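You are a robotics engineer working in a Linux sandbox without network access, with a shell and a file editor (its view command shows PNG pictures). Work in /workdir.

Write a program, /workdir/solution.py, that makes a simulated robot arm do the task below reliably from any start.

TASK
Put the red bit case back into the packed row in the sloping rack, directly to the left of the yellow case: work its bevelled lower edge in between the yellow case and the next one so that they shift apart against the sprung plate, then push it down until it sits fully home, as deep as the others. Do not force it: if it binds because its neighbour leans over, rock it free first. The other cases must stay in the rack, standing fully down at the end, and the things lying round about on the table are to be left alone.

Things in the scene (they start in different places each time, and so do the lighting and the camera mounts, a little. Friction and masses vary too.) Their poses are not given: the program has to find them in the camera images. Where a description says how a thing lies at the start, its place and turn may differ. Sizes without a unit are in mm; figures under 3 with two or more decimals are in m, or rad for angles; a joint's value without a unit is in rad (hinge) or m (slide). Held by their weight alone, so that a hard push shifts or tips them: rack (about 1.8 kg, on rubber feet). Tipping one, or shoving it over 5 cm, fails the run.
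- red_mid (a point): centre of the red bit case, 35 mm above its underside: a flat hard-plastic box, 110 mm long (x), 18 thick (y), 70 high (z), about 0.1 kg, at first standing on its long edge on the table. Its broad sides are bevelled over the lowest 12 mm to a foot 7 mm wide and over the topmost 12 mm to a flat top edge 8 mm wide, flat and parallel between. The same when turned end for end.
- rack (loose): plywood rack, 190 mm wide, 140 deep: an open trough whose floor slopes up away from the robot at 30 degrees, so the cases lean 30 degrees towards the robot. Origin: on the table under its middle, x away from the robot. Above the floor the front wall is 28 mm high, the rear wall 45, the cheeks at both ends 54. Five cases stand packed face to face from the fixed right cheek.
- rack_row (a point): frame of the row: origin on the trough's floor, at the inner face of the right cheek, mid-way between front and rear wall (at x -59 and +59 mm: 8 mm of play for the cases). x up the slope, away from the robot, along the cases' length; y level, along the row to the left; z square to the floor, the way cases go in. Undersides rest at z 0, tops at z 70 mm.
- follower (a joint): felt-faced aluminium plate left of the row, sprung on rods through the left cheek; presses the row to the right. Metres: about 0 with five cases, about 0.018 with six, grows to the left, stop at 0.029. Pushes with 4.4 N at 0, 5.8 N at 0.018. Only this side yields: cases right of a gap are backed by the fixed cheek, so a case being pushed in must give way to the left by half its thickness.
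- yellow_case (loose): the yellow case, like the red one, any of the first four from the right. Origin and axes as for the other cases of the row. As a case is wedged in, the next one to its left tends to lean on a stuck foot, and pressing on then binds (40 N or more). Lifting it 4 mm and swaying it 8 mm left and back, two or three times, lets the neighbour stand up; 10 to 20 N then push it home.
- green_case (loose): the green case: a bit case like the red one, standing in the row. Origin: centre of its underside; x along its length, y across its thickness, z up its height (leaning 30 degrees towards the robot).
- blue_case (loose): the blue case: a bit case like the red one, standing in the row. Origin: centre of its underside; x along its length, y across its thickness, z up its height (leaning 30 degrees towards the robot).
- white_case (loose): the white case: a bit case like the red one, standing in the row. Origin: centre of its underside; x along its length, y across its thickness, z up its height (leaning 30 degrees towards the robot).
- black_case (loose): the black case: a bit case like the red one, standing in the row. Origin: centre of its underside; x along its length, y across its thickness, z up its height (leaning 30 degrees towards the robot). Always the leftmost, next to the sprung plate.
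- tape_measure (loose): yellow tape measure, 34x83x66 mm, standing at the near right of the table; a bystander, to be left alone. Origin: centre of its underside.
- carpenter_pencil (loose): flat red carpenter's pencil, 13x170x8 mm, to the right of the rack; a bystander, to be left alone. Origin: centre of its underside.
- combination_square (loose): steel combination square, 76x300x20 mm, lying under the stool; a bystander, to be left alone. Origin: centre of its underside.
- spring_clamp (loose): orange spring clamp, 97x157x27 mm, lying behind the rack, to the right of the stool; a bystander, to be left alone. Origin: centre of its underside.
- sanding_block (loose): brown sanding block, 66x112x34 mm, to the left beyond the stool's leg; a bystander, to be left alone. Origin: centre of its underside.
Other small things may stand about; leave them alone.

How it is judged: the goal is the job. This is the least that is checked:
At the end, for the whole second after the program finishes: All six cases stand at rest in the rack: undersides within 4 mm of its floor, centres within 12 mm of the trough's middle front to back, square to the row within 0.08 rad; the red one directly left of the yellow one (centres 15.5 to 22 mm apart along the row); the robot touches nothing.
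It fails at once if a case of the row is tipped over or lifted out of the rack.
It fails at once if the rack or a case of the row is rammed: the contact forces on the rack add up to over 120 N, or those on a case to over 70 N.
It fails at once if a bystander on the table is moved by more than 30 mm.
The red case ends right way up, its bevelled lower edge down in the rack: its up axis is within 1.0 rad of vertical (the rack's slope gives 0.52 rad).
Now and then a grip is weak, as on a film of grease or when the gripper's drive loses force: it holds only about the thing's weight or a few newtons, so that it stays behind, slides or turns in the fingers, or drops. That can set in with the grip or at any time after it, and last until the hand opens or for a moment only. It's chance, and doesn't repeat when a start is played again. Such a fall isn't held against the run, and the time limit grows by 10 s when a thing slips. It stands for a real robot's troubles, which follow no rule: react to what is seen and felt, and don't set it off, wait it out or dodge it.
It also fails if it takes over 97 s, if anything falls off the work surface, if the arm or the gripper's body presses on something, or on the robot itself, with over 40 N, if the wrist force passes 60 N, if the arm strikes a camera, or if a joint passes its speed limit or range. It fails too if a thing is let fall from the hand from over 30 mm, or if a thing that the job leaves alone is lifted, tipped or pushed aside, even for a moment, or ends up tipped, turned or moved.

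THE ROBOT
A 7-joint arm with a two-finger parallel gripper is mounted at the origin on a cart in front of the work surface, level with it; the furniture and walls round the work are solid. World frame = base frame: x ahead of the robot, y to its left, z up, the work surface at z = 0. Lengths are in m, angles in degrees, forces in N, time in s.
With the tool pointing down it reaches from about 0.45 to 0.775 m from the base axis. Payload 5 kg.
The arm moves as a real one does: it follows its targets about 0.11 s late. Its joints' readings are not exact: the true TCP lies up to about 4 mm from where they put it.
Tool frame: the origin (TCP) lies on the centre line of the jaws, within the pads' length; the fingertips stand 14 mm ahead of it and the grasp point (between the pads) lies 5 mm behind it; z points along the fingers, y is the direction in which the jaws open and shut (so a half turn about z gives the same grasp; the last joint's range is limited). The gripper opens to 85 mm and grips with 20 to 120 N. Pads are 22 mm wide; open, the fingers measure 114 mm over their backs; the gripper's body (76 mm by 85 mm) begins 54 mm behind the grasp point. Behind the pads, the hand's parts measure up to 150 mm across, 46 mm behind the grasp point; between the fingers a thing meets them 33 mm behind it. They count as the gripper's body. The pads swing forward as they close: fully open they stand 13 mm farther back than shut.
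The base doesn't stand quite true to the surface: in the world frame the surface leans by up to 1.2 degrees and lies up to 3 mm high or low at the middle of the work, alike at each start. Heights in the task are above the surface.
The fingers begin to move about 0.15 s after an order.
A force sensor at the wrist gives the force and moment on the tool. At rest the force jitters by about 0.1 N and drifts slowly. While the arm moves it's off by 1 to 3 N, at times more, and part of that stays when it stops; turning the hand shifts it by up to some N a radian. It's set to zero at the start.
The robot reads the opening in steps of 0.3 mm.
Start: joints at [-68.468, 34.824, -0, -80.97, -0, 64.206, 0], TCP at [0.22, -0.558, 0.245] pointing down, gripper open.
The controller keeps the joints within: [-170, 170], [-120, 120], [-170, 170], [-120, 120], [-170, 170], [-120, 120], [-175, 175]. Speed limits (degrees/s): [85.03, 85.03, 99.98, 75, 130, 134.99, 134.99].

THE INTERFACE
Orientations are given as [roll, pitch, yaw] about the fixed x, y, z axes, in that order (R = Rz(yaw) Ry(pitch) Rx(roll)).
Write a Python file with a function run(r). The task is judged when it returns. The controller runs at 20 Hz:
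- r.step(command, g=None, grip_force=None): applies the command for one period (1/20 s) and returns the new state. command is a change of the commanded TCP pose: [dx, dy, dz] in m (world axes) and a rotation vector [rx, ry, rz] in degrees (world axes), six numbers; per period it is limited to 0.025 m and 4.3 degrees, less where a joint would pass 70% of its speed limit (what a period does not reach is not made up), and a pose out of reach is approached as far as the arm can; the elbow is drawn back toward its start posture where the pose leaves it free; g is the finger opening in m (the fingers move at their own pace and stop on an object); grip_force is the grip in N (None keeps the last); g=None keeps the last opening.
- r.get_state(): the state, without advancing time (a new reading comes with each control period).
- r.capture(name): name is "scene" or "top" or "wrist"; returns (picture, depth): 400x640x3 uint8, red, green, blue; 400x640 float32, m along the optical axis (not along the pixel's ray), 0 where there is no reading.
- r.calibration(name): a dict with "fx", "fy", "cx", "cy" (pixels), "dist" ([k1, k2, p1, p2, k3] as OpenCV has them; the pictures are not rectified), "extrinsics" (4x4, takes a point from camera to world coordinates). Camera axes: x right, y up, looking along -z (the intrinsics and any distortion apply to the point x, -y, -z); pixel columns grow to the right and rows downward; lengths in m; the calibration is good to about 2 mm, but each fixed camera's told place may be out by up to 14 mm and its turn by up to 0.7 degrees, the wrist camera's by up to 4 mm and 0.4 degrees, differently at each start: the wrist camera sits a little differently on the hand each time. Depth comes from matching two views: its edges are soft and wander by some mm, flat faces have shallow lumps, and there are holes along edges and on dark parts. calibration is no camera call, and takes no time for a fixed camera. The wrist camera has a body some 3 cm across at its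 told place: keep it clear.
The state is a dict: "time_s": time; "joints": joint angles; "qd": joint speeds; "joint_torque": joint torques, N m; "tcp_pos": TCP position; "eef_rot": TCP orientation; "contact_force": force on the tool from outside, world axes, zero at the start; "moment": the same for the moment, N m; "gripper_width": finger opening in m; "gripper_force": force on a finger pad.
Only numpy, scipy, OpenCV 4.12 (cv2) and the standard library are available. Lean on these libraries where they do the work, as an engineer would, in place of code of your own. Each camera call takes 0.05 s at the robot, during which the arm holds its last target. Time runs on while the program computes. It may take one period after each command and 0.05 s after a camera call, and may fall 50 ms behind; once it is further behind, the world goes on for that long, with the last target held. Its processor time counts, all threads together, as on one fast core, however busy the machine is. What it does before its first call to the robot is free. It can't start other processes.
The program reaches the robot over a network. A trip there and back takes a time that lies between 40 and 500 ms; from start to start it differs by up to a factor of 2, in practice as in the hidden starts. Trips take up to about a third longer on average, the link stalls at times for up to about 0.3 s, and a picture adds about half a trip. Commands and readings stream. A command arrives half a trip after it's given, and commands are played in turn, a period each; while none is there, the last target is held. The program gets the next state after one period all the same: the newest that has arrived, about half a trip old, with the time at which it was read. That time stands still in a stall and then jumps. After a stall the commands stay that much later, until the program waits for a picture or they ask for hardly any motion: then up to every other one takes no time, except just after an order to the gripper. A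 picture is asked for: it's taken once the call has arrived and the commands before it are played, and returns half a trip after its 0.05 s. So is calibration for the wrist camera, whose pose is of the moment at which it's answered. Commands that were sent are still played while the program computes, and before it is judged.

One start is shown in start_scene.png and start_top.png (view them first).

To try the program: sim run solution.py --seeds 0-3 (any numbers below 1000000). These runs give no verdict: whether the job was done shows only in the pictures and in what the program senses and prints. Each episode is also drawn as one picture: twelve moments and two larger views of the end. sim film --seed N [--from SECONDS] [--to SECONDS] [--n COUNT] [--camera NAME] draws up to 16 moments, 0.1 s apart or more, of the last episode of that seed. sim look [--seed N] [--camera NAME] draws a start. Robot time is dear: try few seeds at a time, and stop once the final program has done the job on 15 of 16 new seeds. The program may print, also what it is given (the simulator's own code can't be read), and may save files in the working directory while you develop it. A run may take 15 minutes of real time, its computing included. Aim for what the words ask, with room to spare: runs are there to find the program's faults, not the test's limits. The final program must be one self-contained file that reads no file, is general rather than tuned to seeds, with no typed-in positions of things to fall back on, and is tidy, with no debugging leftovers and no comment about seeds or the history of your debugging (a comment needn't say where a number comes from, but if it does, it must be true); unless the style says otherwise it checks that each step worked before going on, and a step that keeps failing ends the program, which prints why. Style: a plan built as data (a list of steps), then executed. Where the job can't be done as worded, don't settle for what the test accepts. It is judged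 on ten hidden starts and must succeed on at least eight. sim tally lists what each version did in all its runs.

View /workdir/start_scene.png

View /workdir/start_top.png

```bash
cd /workdir; ls -la; sim --help; sim run --help; sim film --help; sim look --help; nproc; python3 -V
```

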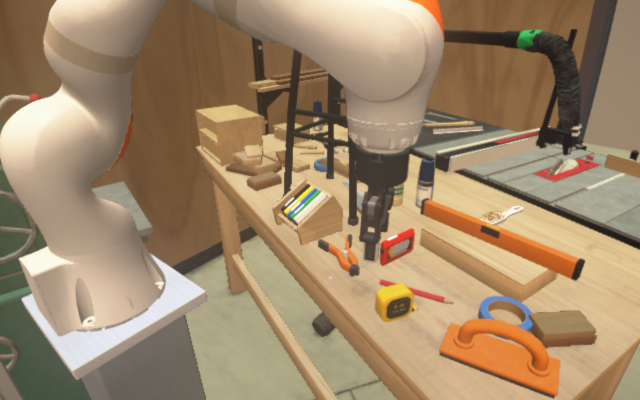

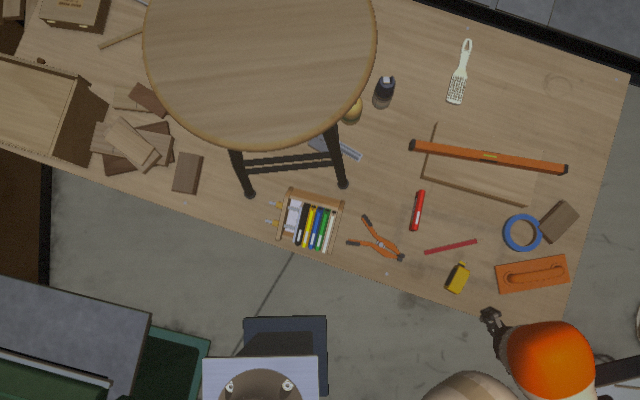

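```text
total 716
drwxr-xr-x  3 agent agent   4096 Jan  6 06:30 .
drwxr-xr-x 23 root  root    4096 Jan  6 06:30 ..
drwxr-xr-x  2 agent agent   4096 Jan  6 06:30 pics
-rw-r--r--  1 agent agent 321387 Jan  1  1970 start_scene.png
-rw-r--r--  1 agent agent 394638 Jan  1  1970 start_top.png
usage: sim [-h] {run,look,film,tally} ...

positional arguments:
  {run,look,film,tally}

options:
  -h, --help            show this help message and exit
usage: sim run [-h] [--seeds SEEDS] [--film] program

positional arguments:
  program

options:
  -h, --help     show this help message and exit
  --seeds SEEDS
  --film
usage: sim film [-h] [--seed SEED] [--from START] [--to STOP] [--n N]
                [--camera CAMERA]

options:
  -h, --help       show this help message and exit
  --seed SEED
  --from START
  --to STOP
  --n N
  --camera CAMERA
usage: sim look [-h] [--seed SEED] [--camera CAMERA]

options:
  -h, --help       show this help message and exit
  --seed SEED
  --camera CAMERA
4
Python 3.13.15
```

```bash
cd /workdir; ls pics; sim tally; for s in 1 2 3; do sim look --seed $s --camera top; done; sim look --seed 1 --camera wrist; python3 -c "import cv2,scipy,matplotlib"; pip list 2>/dev/null
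```

```text
no runs yet
picture: /workdir/pics/look_1.png
picture: /workdir/pics/look_2.png
picture: /workdir/pics/look_3.png
picture: /workdir/pics/look_4.png
Traceback (most recent call last):
  File "<string>", line 1, in <module>
    import cv2,scipy,matplotlib
ModuleNotFoundError: No module named 'matplotlib'
```

View /workdir/pics/look_1.png

View /workdir/pics/look_2.png

View /workdir/pics/look_3.png

View /workdir/pics/look_4.png

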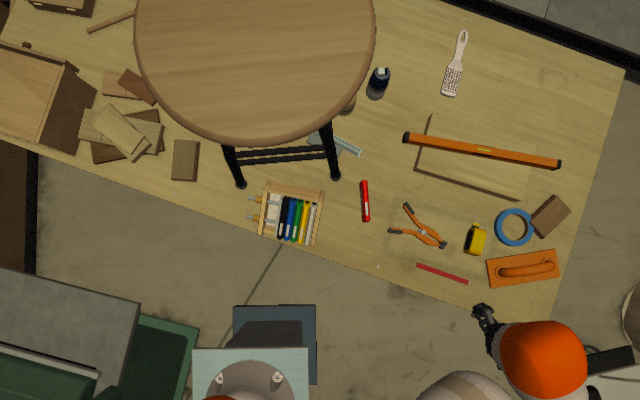

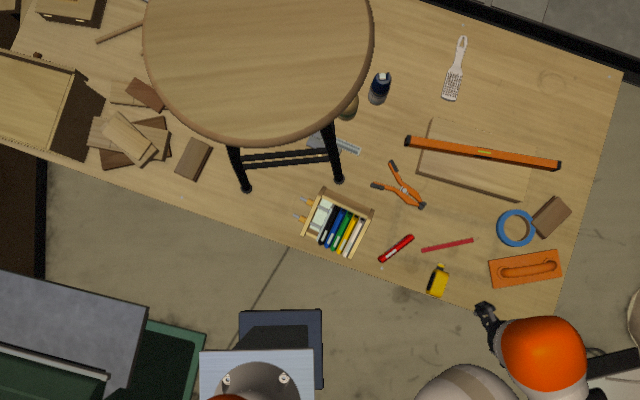

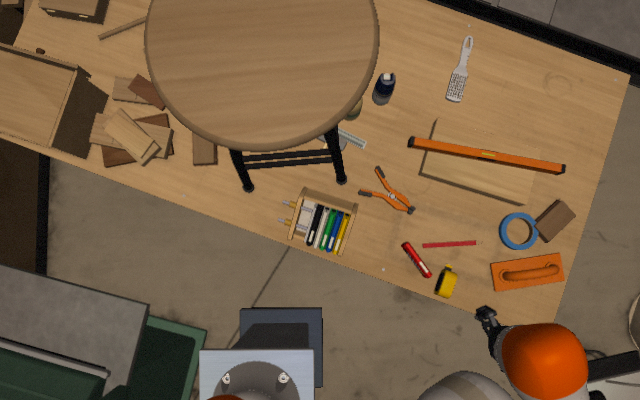

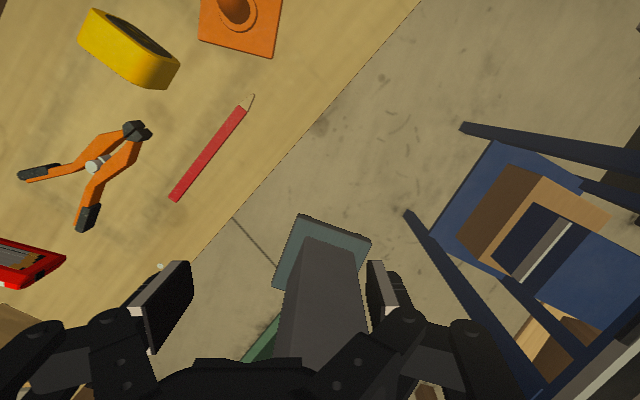

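```bash
cd /workdir; mkdir -p dev; cat > dev/e0.py <<'E'
import numpy as np, pickle
def run(r):
    d={}
    print(r.get_state())
    for n in ("top","scene","wrist"):
        d[n]=(r.capture(n),r.calibration(n)); print(n,d[n][1], r.get_state()['time_s'])
    d['s']=r.get_state()
    pickle.dump(d,open('/workdir/dev/e0.pkl','wb'))
E
sim run dev/e0.py --seeds 1; ls dev
```

```text
seed 1: ran (2.28 s)
  peaks (forces smoothed over 0.04 s; joint_speed as a share of its limit): {'wrist_N': 0.03, 'joint_speed': 0.0}
  printed:
    {'time_s': 0.0, 'joints': array([-6.84680919e+01,  3.48253385e+01,  3.89806577e-04, -8.09717906e+01,
            5.77477081e-04,  6.42067029e+01, -8.68359740e-04]), 'qd': array([-0.0396836 , -0.00902717,  0.04345833,  0.02468641,  0.0225275 ,
            0.01086705,  0.02178123]), 'joint_torque': array([-8.31684851e-02, -5.89588783e+01, -4.46201889e-01,  2.36575220e+01,
           -6.08062434e-01,  6.98914461e-02,  2.82498334e-02]), 'tcp_pos': array([ 0.22020628, -0.55809713,  0.24530224]), 'eef_rot': array([-1.79999257e+02,  3.83194386e-03, -6.84671548e+01]), 'contact_force': array([0., 0., 0.]), 'moment': array([ 0.00202768, -0.00463924,  0.00137257]), 'gripper_force': 0.0, 'gripper_width': 0.08552599999999999}
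    top {'fx': 494.0572648090172, 'fy': 494.0572648090172, 'cx': 320.59405517112305, 'cy': 206.92915986298024, 'dist': array([-0.05885607,  0.        ,  0.        ,  0.        ,  0.        ]), 'extrinsics': array([[-0.01904584,  0.99679941, -0.07764145,  0.41684002],
           [-0.99968778, -0.01772962,  0.0176068 , -0.16055327],
           [ 0.0161739 ,  0.07795254,  0.99682587,  1.3591522 ],
           [ 0.        ,  0.        ,  0.        ,  1.        ]])} 0.1917
    scene {'fx': 381.74678259650744, 'fy': 381.74678259650744, 'cx': 326.4181989918632, 'cy': 201.663448635331, 'dist': array([-0.06346923,  0.        ,  0.        ,  0.        ,  0.        ]), 'extrinsics': array([[ 0.64459903,  0.34362546, -0.68294483, -0.19877607],
           [-0.76442585,  0.30376858, -0.56866314, -0.82020217],
           [ 0.01205005,  0.88862039,  0.45848511,  0.56927882],
           [ 0.        ,  0.        ,  0.        ,  1.        ]])} 0.4833
    wrist {'fx': 299.1611258439755, 'fy': 299.1611258439755, 'cx': 323.7459453704843, 'cy': 200.4985319211819, 'dist': array([-0.00040454,  0.        ,  0.        ,  0.        ,  0.        ]), 'extrinsics': array([[-9.30529448e-01,  3.48674173e-01,  1.11987798e-01,
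             2.31303309e-01],
           [-3.66216411e-01, -8.85370575e-01, -2.86364253e-01,
            -6.37324414e-01],
           [-6.97118166e-04, -3.07482140e-01,  9.51553597e-01,
             3.74211396e-01],
           [ 0.00000000e+00,  0.00000000e+00,  0.00000000e+00,
             1.00000000e+00]])} 0.9083
1 run
e0.pkl
e0.py
```

```bash
cd /workdir; cat > dev/u.py <<'E'
import numpy as np, cv2, pickle
from scipy.spatial.transform import Rotation as Rot
np.set_printoptions(precision=4,suppress=True,linewidth=150)
def cloud(depth,c):
    K=np.array([[c['fx'],0,c['cx']],[0,c['fy'],c['cy']],[0,0,1]])
    v,u=np.mgrid[:400,:640]
    n=cv2.undistortPoints(np.stack([u,v],-1).reshape(-1,1,2).astype(np.float32),K,np.array(c['dist'])).reshape(400,640,2)
    p=np.stack([n[...,0]*depth,-n[...,1]*depth,-depth],-1)
    E=np.array(c['extrinsics'])
    return p@E[:3,:3].T+E[:3,3]
E
cat > dev/a0.py <<'E'
from u import *
d=pickle.load(open('e0.pkl','rb'))
s=d['s'];R=Rot.from_euler('xyz',s['eef_rot'],degrees=True).as_matrix()
E=d['wrist'][1]['extrinsics']
print(R.T@(E[:3,3]-s['tcp_pos']));print(R.T@E[:3,:3])
(im,dp),c=d['top'];P=cloud(dp,c)
z=cv2.applyColorMap(np.clip((P[...,2]+.02)/.16*255,0,255).astype(np.uint8),cv2.COLORMAP_JET);z[dp==0]=0
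cv2.imwrite('v.png',np.vstack([cv2.resize(a[130:310,200:520],None,fx=3.5,fy=3.5,interpolation=cv2.INTER_NEAREST) for a in (im[...,::-1],z)]))
for u,v in [(295,220),(365,200),(241,184),(335,175),(250,100),(255,135),(280,155),(380,80),(410,137)]: print(u,v,P[v,u])
E
cd dev; python3 a0.py
```

View /workdir/dev/v.png

```text
[ 0.0777  0.0187 -0.1289]
[[-0.0009  0.9516  0.3075]
 [ 1.      0.0006  0.001 ]
 [ 0.0007  0.3075 -0.9516]]
295 220 [ 0.4828 -0.1168  0.0971]
365 200 [ 0.5347 -0.3018  0.0557]
241 184 [0.5867 0.0304 0.0282]
335 175 [ 0.6048 -0.2242  0.0426]
250 100 [ 0.6185 -0.0777  0.6921]
255 135 [ 0.5698 -0.0841  0.6896]
280 155 [ 0.4168 -0.1606  1.3592]
380 80 [ 0.4168 -0.1606  1.3592]
410 137 [ 0.6946 -0.4201  0.0936]
```

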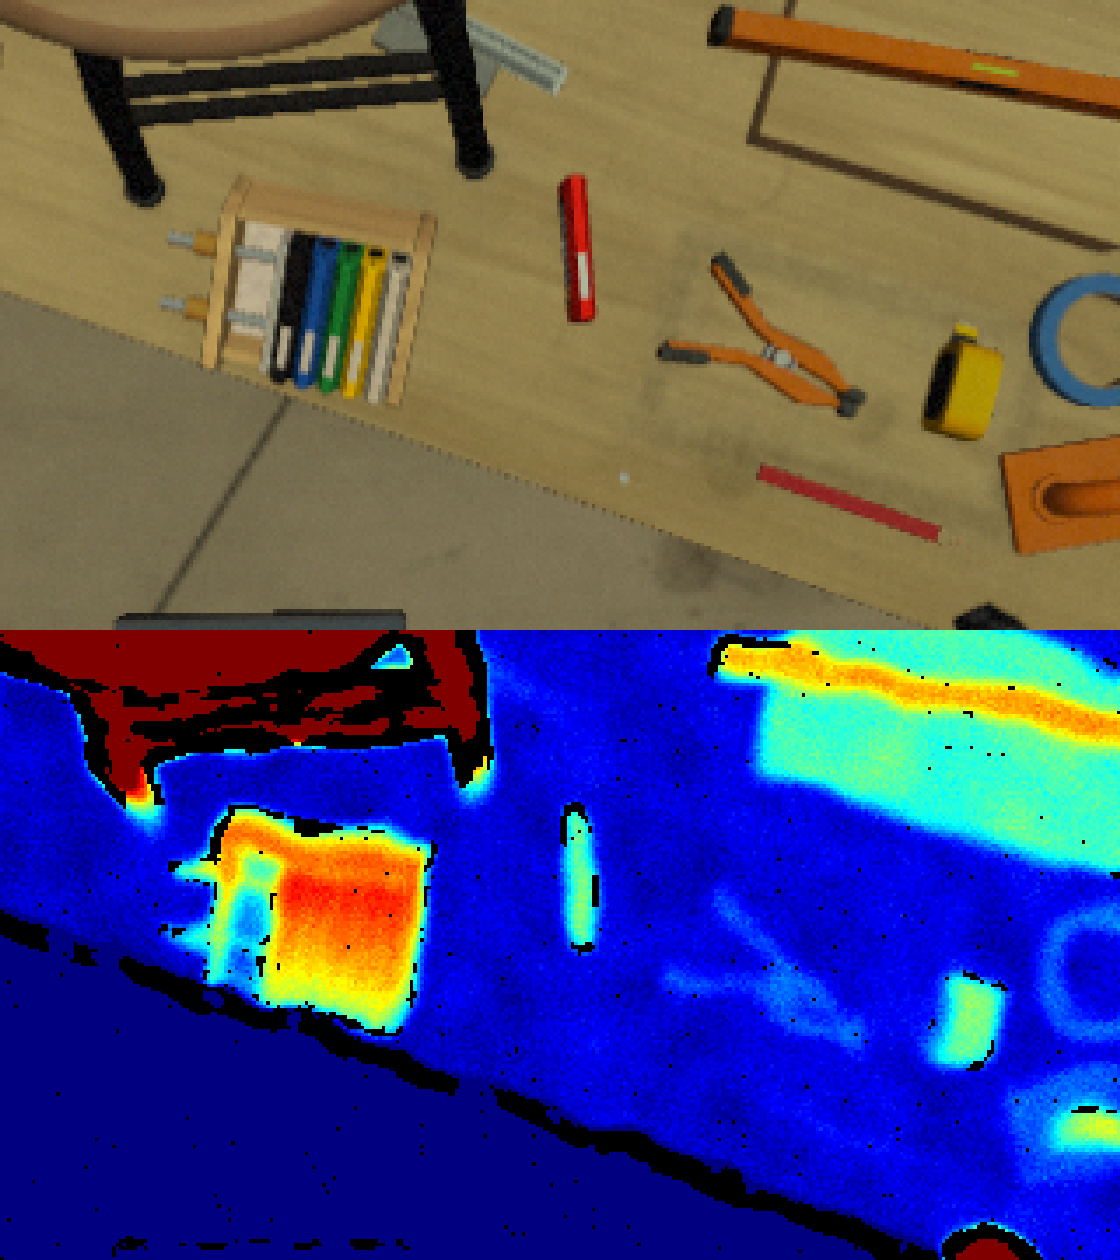

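```bash
cd /workdir; for s in $(seq 4 19); do sim look --seed $s --camera top >/dev/null; done; sim look --seed 1 --camera scene; ls pics; python3 - <<'E'
import cv2,numpy as np
ims=[cv2.resize(cv2.imread(f'pics/look_{i}.png')[120:320,220:520],None,fx=1.4,fy=1.4) for i in range(5,21)]
cv2.imwrite('dev/v.png',np.vstack([np.hstack(ims[i:i+4]) for i in range(0,16,4)]))
cv2.imwrite('dev/v2.png',cv2.resize(cv2.imread('pics/look_21.png')[20:320,200:520],None,fx=3.5,fy=3.5,interpolation=cv2.INTER_CUBIC))
E
```

View /workdir/dev/v.png

View /workdir/dev/v2.png

```text
picture: /workdir/pics/look_21.png
look_1.png
look_10.png
look_11.png
look_12.png
look_13.png
look_14.png
look_15.png
look_16.png
look_17.png
look_18.png
look_19.png
look_2.png
look_20.png
look_21.png
look_3.png
look_4.png
look_5.png
look_6.png
look_7.png
look_8.png
look_9.png
```

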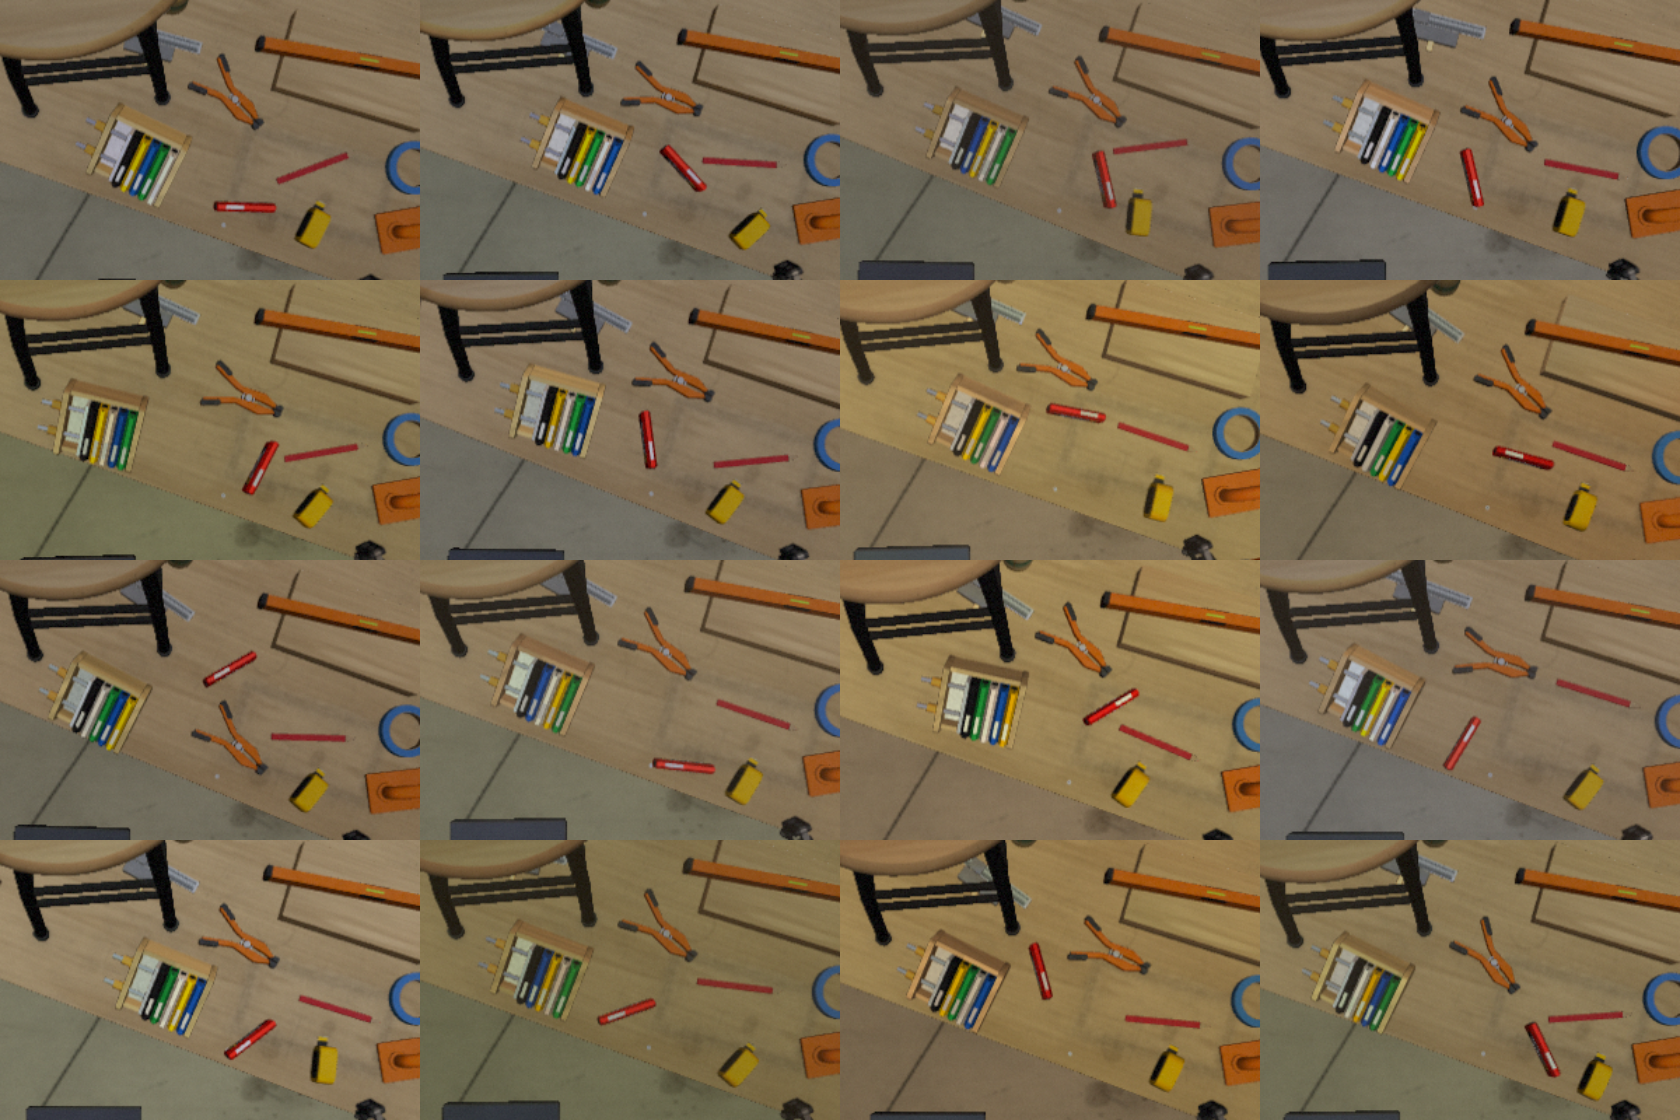

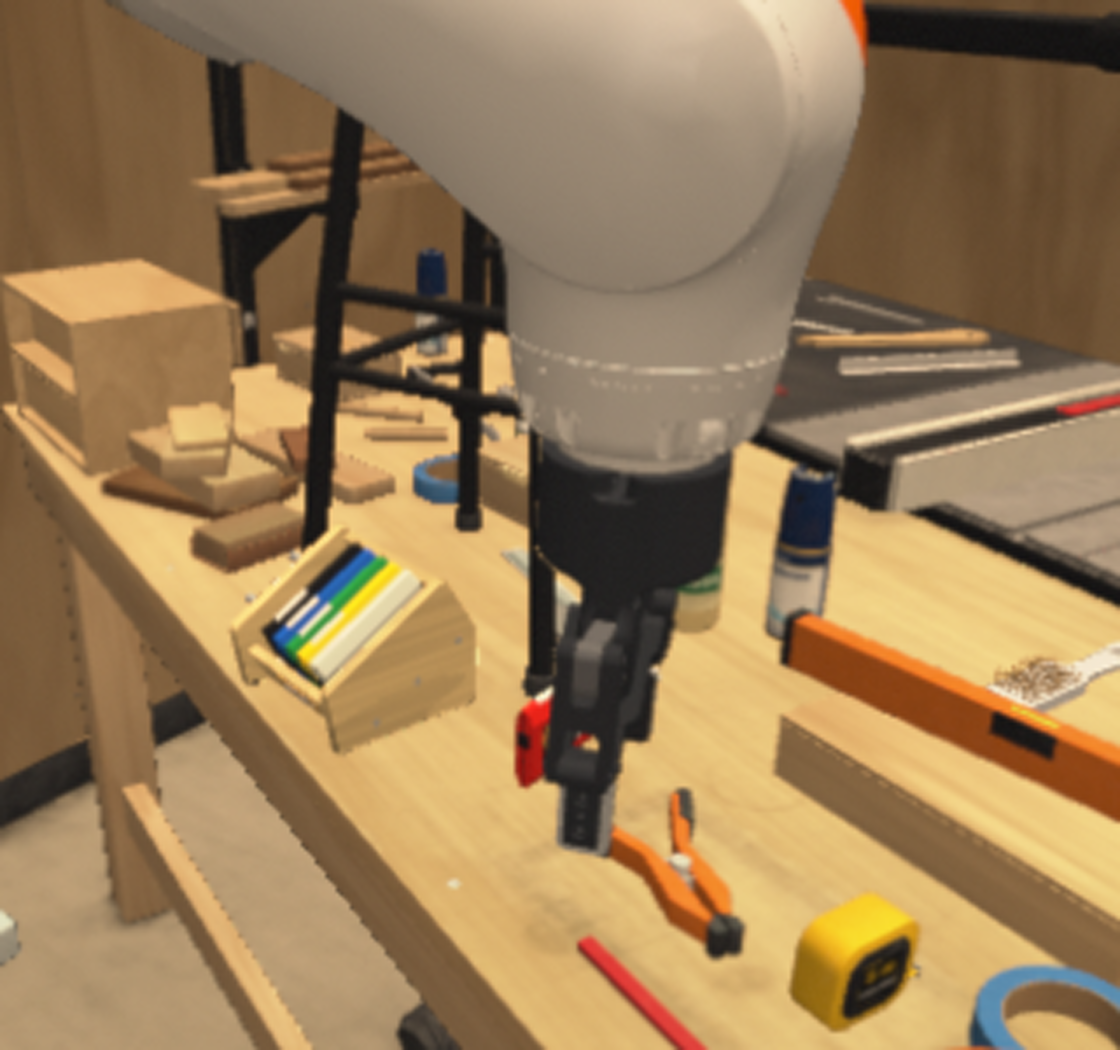

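```bash
cd /workdir; cat > dev/base.py <<'E'
import numpy as np, cv2, pickle
from scipy.spatial.transform import Rotation as Rot
np.set_printoptions(precision=4,suppress=True,linewidth=150)
SH,UP,FO,HA=0.36,0.42,0.40,0.2855
def rx(a): return Rot.from_euler('x',a,degrees=True).as_matrix()
def ry(a): return Rot.from_euler('y',a,degrees=True).as_matrix()
def rz(a): return Rot.from_euler('z',a,degrees=True).as_matrix()
def cloud(depth,c):
    K=np.array([[c['fx'],0,c['cx']],[0,c['fy'],c['cy']],[0,0,1]])
    v,u=np.mgrid[:400,:640]
    n=cv2.undistortPoints(np.stack([u,v],-1).reshape(-1,1,2).astype(np.float32),K,np.array(c['dist'])).reshape(400,640,2)
    p=np.stack([n[...,0]*depth,-n[...,1]*depth,-depth],-1)
    E=np.array(c['extrinsics'])
    return p@E[:3,:3].T+E[:3,3]
def tool(yaw,tilt): return rz(yaw)@ry(tilt)@rx(180)
class A:
    def __init__(s,r):
        s.r=r; s.s=r.get_state(); s.p=s.s['tcp_pos'].copy(); s.R=Rot.from_euler('xyz',s.s['eef_rot'],degrees=True).as_matrix(); s.log=[]; s.shots=[]
    def step(s,p,R,g=None,f=None):
        s.s=s.r.step(np.r_[p-s.p,Rot.from_matrix(R@s.R.T).as_rotvec(degrees=True)],g,f); s.p=p; s.R=R; s.log.append((p,s.s))
    def move(s,p,R=None,v=.2,w=40):
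        p=np.array(p,float);p0,R0=s.p,s.R; R=R0 if R is None else R
        rv=Rot.from_matrix(R@R0.T).as_rotvec()
        n=int(max(np.linalg.norm(p-p0)/v,np.degrees(np.linalg.norm(rv))/w)*30)+2
        for i in range(1,n+1):
            t=i/n;t=t*t*(3-2*t); s.step(p0+t*(p-p0),Rot.from_rotvec(t*rv).as_matrix()@R0)
    def wait(s,n,g=None,f=None):
        for i in range(n): s.step(s.p,s.R,g,f)
    def shot(s,n='wrist'):
        s.wait(6); im=s.r.capture(n); c=s.r.calibration(n); s.s=s.r.get_state(); s.shots.append((n,im,c,s.s)); print(n,s.s['time_s'],s.s['tcp_pos']-s.p,s.s['joints'],s.s['contact_force']); return im,c
E
cat dev/base.py > dev/e1.py; cat >> dev/e1.py <<'E'
def run(r):
    a=A(r)
    a.shot('top');a.shot('scene')
    a.move([.44,-.33,.2],tool(-35,0)); a.shot()
    a.move([.45,-.11,.22],tool(-11,-3)); a.shot(); a.shot('scene')
    a.move([.46,-.11,.17],tool(-11,-3)); a.wait(25,g=0.0); a.shot()
    pickle.dump((a.shots,a.log),open('/workdir/dev/e1.pkl','wb'))
E
sim run dev/e1.py --seeds 1; cd dev; cat > a1.py <<'E'
from base import *
sh,log=pickle.load(open('e1.pkl','rb'))
o=[]
for n,(im,dp),c,s in sh[2:]:
    P=cloud(dp,c)
    z=cv2.applyColorMap(np.clip((P[...,2]+.02)/.2*255,0,255).astype(np.uint8),cv2.COLORMAP_JET);z[dp==0]=0
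    o.append(np.hstack([im[...,::-1],z]));print(dp[dp>0].min())
cv2.imwrite('v.png',np.vstack(o))
print([(s['time_s'],round(s['gripper_width'],4)) for p,s in log[-32:]])
E
python3 a1.py
```

View /workdir/dev/v.png

```text
seed 1: ran (11.19 s)
  peaks (forces smoothed over 0.04 s; joint_speed as a share of its limit): {'wrist_N': 1.81, 'joint_speed': 0.22}
  printed:
    top 0.4917 [ 0.  0. -0.] [-68.4684  34.8261   0.0036 -80.9733   0.001   64.2054   0.001 ] [-0.0013 -0.1124 -0.0688]
    scene 1.0833 [ 0. -0.  0.] [-68.4672  34.8231   0.001  -80.9707   0.0007  64.2073  -0.0001] [ 0.0296  0.0194 -0.0097]
    wrist 4.275 [ 0.      0.0001 -0.    ] [-41.6034  32.2252   6.5301 -93.1029  -4.2444  54.9174   1.3642] [ 0.5967  0.9903 -0.2024]
    wrist 6.7583 [-0.  0. -0.] [ -22.2679   19.3601   10.0791 -109.9055   -4.3409   48.0897    0.9793] [0.5231 1.6631 0.0814]
    scene 7.3583 [ 0. -0.  0.] [ -21.8148   19.3342    9.5306 -109.9019   -4.0894   48.0739    0.7643] [0.4646 1.5245 0.121 ]
    wrist 9.825 [0. 0. 0.] [ -18.3189   25.1556    5.8623 -110.4818   -3.5923   41.53      0.5491] [0.624  1.6599 0.2613]
seed 1 drawn, picture: /workdir/pics/film_2_1.png
1 run
0.06369988
0.06324129
0.43340725
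0.06420683
[(7.8, 0.0855), (7.8583, 0.0855), (7.9167, 0.0855), (7.9583, 0.0855), (8.0167, 0.0855), (8.0667, 0.0855), (8.0833, 0.0855), (8.1583, 0.0829), (8.2167, 0.0755), (8.25, 0.0709), (8.3167, 0.0614), (8.3583, 0.0554), (8.4, 0.0491), (8.4667, 0.0387), (8.5167, 0.031), (8.55, 0.0255), (8.6167, 0.0149), (8.6667, 0.0072), (8.7167, 0.0006), (8.7667, 0.0), (8.7833, 0.0), (8.8583, 0.0), (8.9167, 0.0), (8.9667, 0.0), (9.0167, 0.0), (9.05, 0.0), (9.1167, 0.0), (9.1667, 0.0), (9.2, 0.0), (9.2667, 0.0), (9.3167, 0.0), (9.3667, 0.0)]
```

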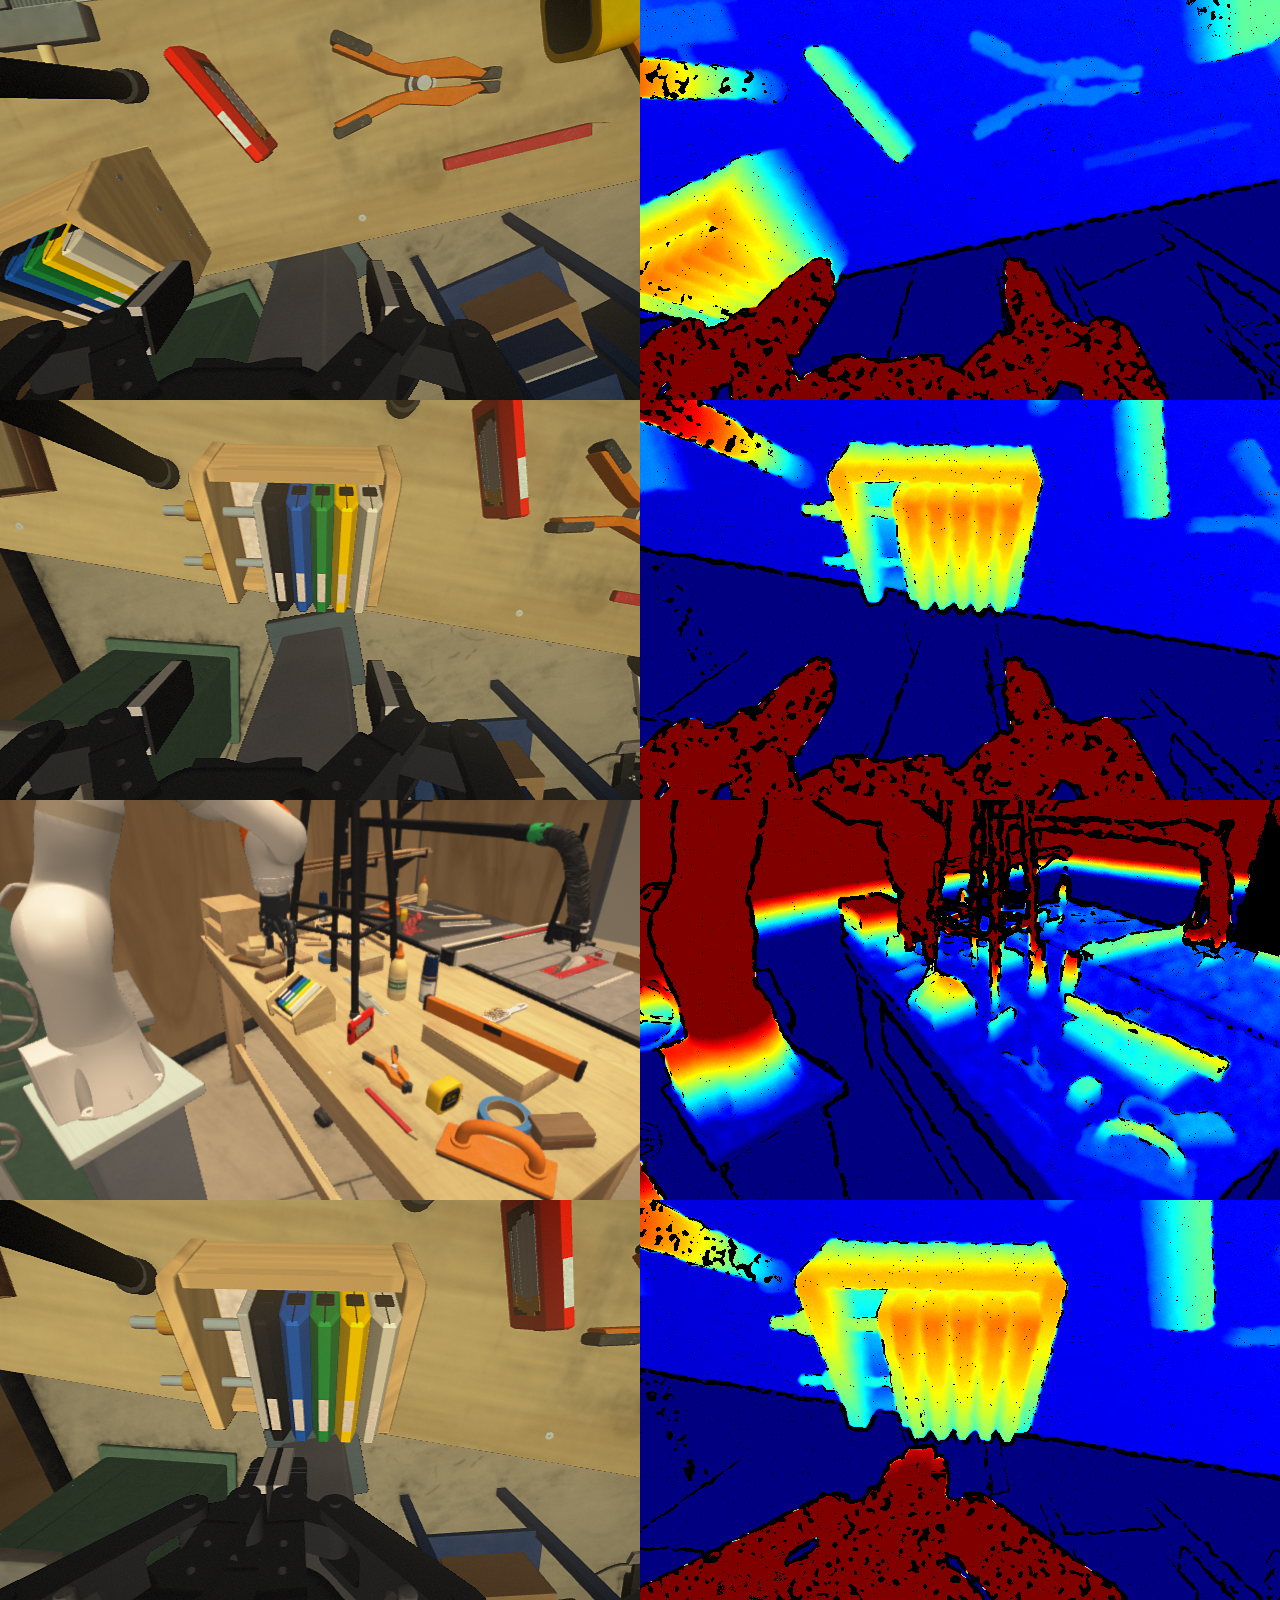

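```bash
cd /workdir/dev; cat > a2.py <<'E'
from base import *
sh,log=pickle.load(open('e1.pkl','rb'))
n,(im,dp),c,s=sh[-1]
a=cv2.resize(im[30:300,200:440,::-1],None,fx=4,fy=4,interpolation=cv2.INTER_CUBIC)
b=cv2.resize(sh[2][1][0][30:165,150:290,::-1],(960+160,1080),interpolation=cv2.INTER_CUBIC)
cv2.imwrite('v.png',np.hstack([a,b]))
P=cloud(dp,c)
for v in (100,110,120,130,150,170,200,225,235): print(v,P[v,352],P[v,325])
Rr=rz(-11)@ry(-30); Q=P@Rr
print((Q[160,250:410:2,1:]*1000).round(1).T)
print((Q[60:250:3,325][:,[0,2]]*1000).round(1).T)
print(cv2.cvtColor(im,cv2.COLOR_RGB2HSV)[160,250:410:3].T)
for n,(im,dp),c,s in sh:
    P=cloud(dp,c); m=(abs(P[...,2])<.015)&(dp>0)&(np.linalg.norm(P[...,:2]-[.55,-.3],axis=-1)<.3)
    X=P[m]
    for k in range(4):
        co=np.linalg.lstsq(np.c_[X[:,:2]-[.5,-.3],np.ones(len(X))],X[:,2],rcond=None)[0]; e=np.c_[X[:,:2]-[.5,-.3],np.ones(len(X))]@co-X[:,2]; X=X[abs(e)<2*e.std()]
    print(n,co,e.std())
E
python3 a2.py
```

View /workdir/dev/v.png

```text
100 [ 0.5347 -0.1608  0.1128] [ 0.5379 -0.1449  0.1127]
110 [ 0.5289 -0.1592  0.1196] [ 0.5319 -0.1437  0.1209]
120 [ 0.5235 -0.1574  0.1294] [ 0.5264 -0.1426  0.1296]
130 [ 0.5182 -0.1564  0.1305] [ 0.5211 -0.1415  0.1303]
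150 [ 0.5064 -0.1551  0.1228] [ 0.5095 -0.1393  0.1229]
170 [ 0.4934 -0.1535  0.1164] [ 0.4965 -0.1368  0.1156]
200 [ 0.4705 -0.1508  0.1031] [ 0.4739 -0.1325  0.1025]
225 [ 0.4467 -0.1482  0.0875] [ 0.4504 -0.128   0.0866]
235 [ 0.526  -0.1419  0.3028] [ 0.4409 -0.1261  0.0827]
[[  10.     8.8    7.6    5.8    2.7    0.5   -0.8   -2.1   -3.4   -4.6   -5.5   -6.6   -7.5   -8.4   -9.1  -10.   -11.4  -12.9  -14.9  -16.7  -18.
   -19.3  -20.6  -21.8  -23.   -24.2  -25.3  -26.3  -27.5  -28.6  -29.7  -31.2  -32.6  -34.   -35.3  -36.5  -37.7  -38.9  -40.2  -41.4  -42.6  -44.
   -45.3  -46.8  -48.1  -49.2  -50.3  -51.4  -52.5  -53.6  -54.8  -56.1  -57.2  -58.4  -59.9  -61.5  -63.3  -65.   -66.4  -67.4  -68.1  -68.9  -69.8
   -70.7  -71.7  -73.   -74.2  -75.5  -76.5  -78.1  -80.5  -83.5  -86.1  -87.7  -88.8  -90.2  -91.6  -93.   -94.7  -99. ]
 [-168.7 -168.8 -169.2 -167.8 -161.3 -157.6 -157.3 -157.1 -156.7 -157.  -158.2 -158.9 -160.5 -162.3 -165.3 -167.9 -167.2 -166.3 -161.8 -157.9 -157.3
  -157.1 -156.9 -156.7 -157.3 -157.2 -158.3 -161.2 -162.6 -165.5 -167.5 -164.8 -160.9 -158.2 -156.1 -156.8 -156.3 -156.7 -156.1 -156.7 -157.9 -162.4
  -163.4 -166.4 -167.1 -163.8 -160.6 -158.7 -158.2 -156.6 -156.  -157.1 -156.2 -155.7 -157.7 -160.2 -163.7 -166.2 -166.6 -165.  -162.1 -159.6 -157.7
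  -156.5 -155.4 -155.6 -155.6 -155.9 -155.1 -156.6 -160.9 -167.1 -171.5 -172.2 -171.6 -171.6 -171.9 -172.1 -172.9 -181.4]]
[[ 551.5  552.1  552.1  552.   552.   551.9  550.3  549.1  546.9  545.4  540.2  537.7  537.8  537.5  537.5  536.8  536.1  535.6  536.6  536.4  535.8
   535.   534.2  532.3  530.2  528.3  526.3  524.6  522.1  520.6  517.6  515.7  513.8  510.6  508.4  506.6  504.9  502.3  498.9  497.   494.2  491.3
   489.4  486.2  483.3  480.5  478.   475.4  472.3  468.7  466.1  461.3  459.1  455.4  451.7  447.3  444.8  442.   438.2  430.9  622.   622.  -228.6
  -218.5]
 [-205.9 -199.2 -194.7 -190.3 -185.9 -181.7 -181.5 -180.2 -181.3 -180.6 -187.9 -189.2 -184.9 -181.6 -177.8 -175.3 -173.  -170.3 -165.  -162.  -159.7
  -157.9 -156.1 -156.1 -156.4 -156.3 -156.3 -155.8 -156.5 -155.6 -156.9 -156.5 -156.1 -157.3 -157.2 -156.5 -155.7 -155.9 -157.  -156.4 -156.6 -157.
  -156.2 -156.7 -156.9 -156.8 -156.4 -156.1 -156.2 -156.8 -156.3 -157.8 -156.9 -157.2 -157.5 -158.3 -157.4 -156.7 -156.8 -159.5   -9.5   -9.5 -637.7
  -617.6]]
[[ 22  22  19  18  15  18  16  18  17  17  27  22 110 108 108 108 107 108 109 109 107  56  57  60  60  59  60  56  55  50  22  22  23  24  24  24
   24  23  24  21  22  22  21  22  22  22  22  21  18  19  19  19  19  22]
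 [ 61  59  60  62  57  53  62  55  52  59  57  76 139 172 179 175 179 161 153 157 121 132 134 159 160 158 155 151 144 150 220 218 222 255 255 255
  255 234 255  79  80  84  84  75  77  75  77  78 141 142 141 142 140 128]
 [180 178 120  41  45  48  45  46  44  39  40  37  86 139 145 146 145 109 110 107  80  81  82 133 131 132 133 101 103  92 138 143 139 235 233 233
  235 181 201 122 125 127 128 208 206 207 209 154 202 199 199 197 207 169]]
top [ 0.0073 -0.0073 -0.007 ] 0.003161645075734372
scene [ 0.0079 -0.01   -0.0003] 0.002182954145723081
wrist [ 0.0082 -0.0167  0.0043] 0.0006705396734387425
wrist [ 0.0084 -0.0163  0.0037] 0.0006859389950951385
scene [ 0.0092 -0.0065 -0.0001] 0.002121257874502116
wrist [ 0.0084 -0.0163  0.0039] 0.0006352309189303649
```

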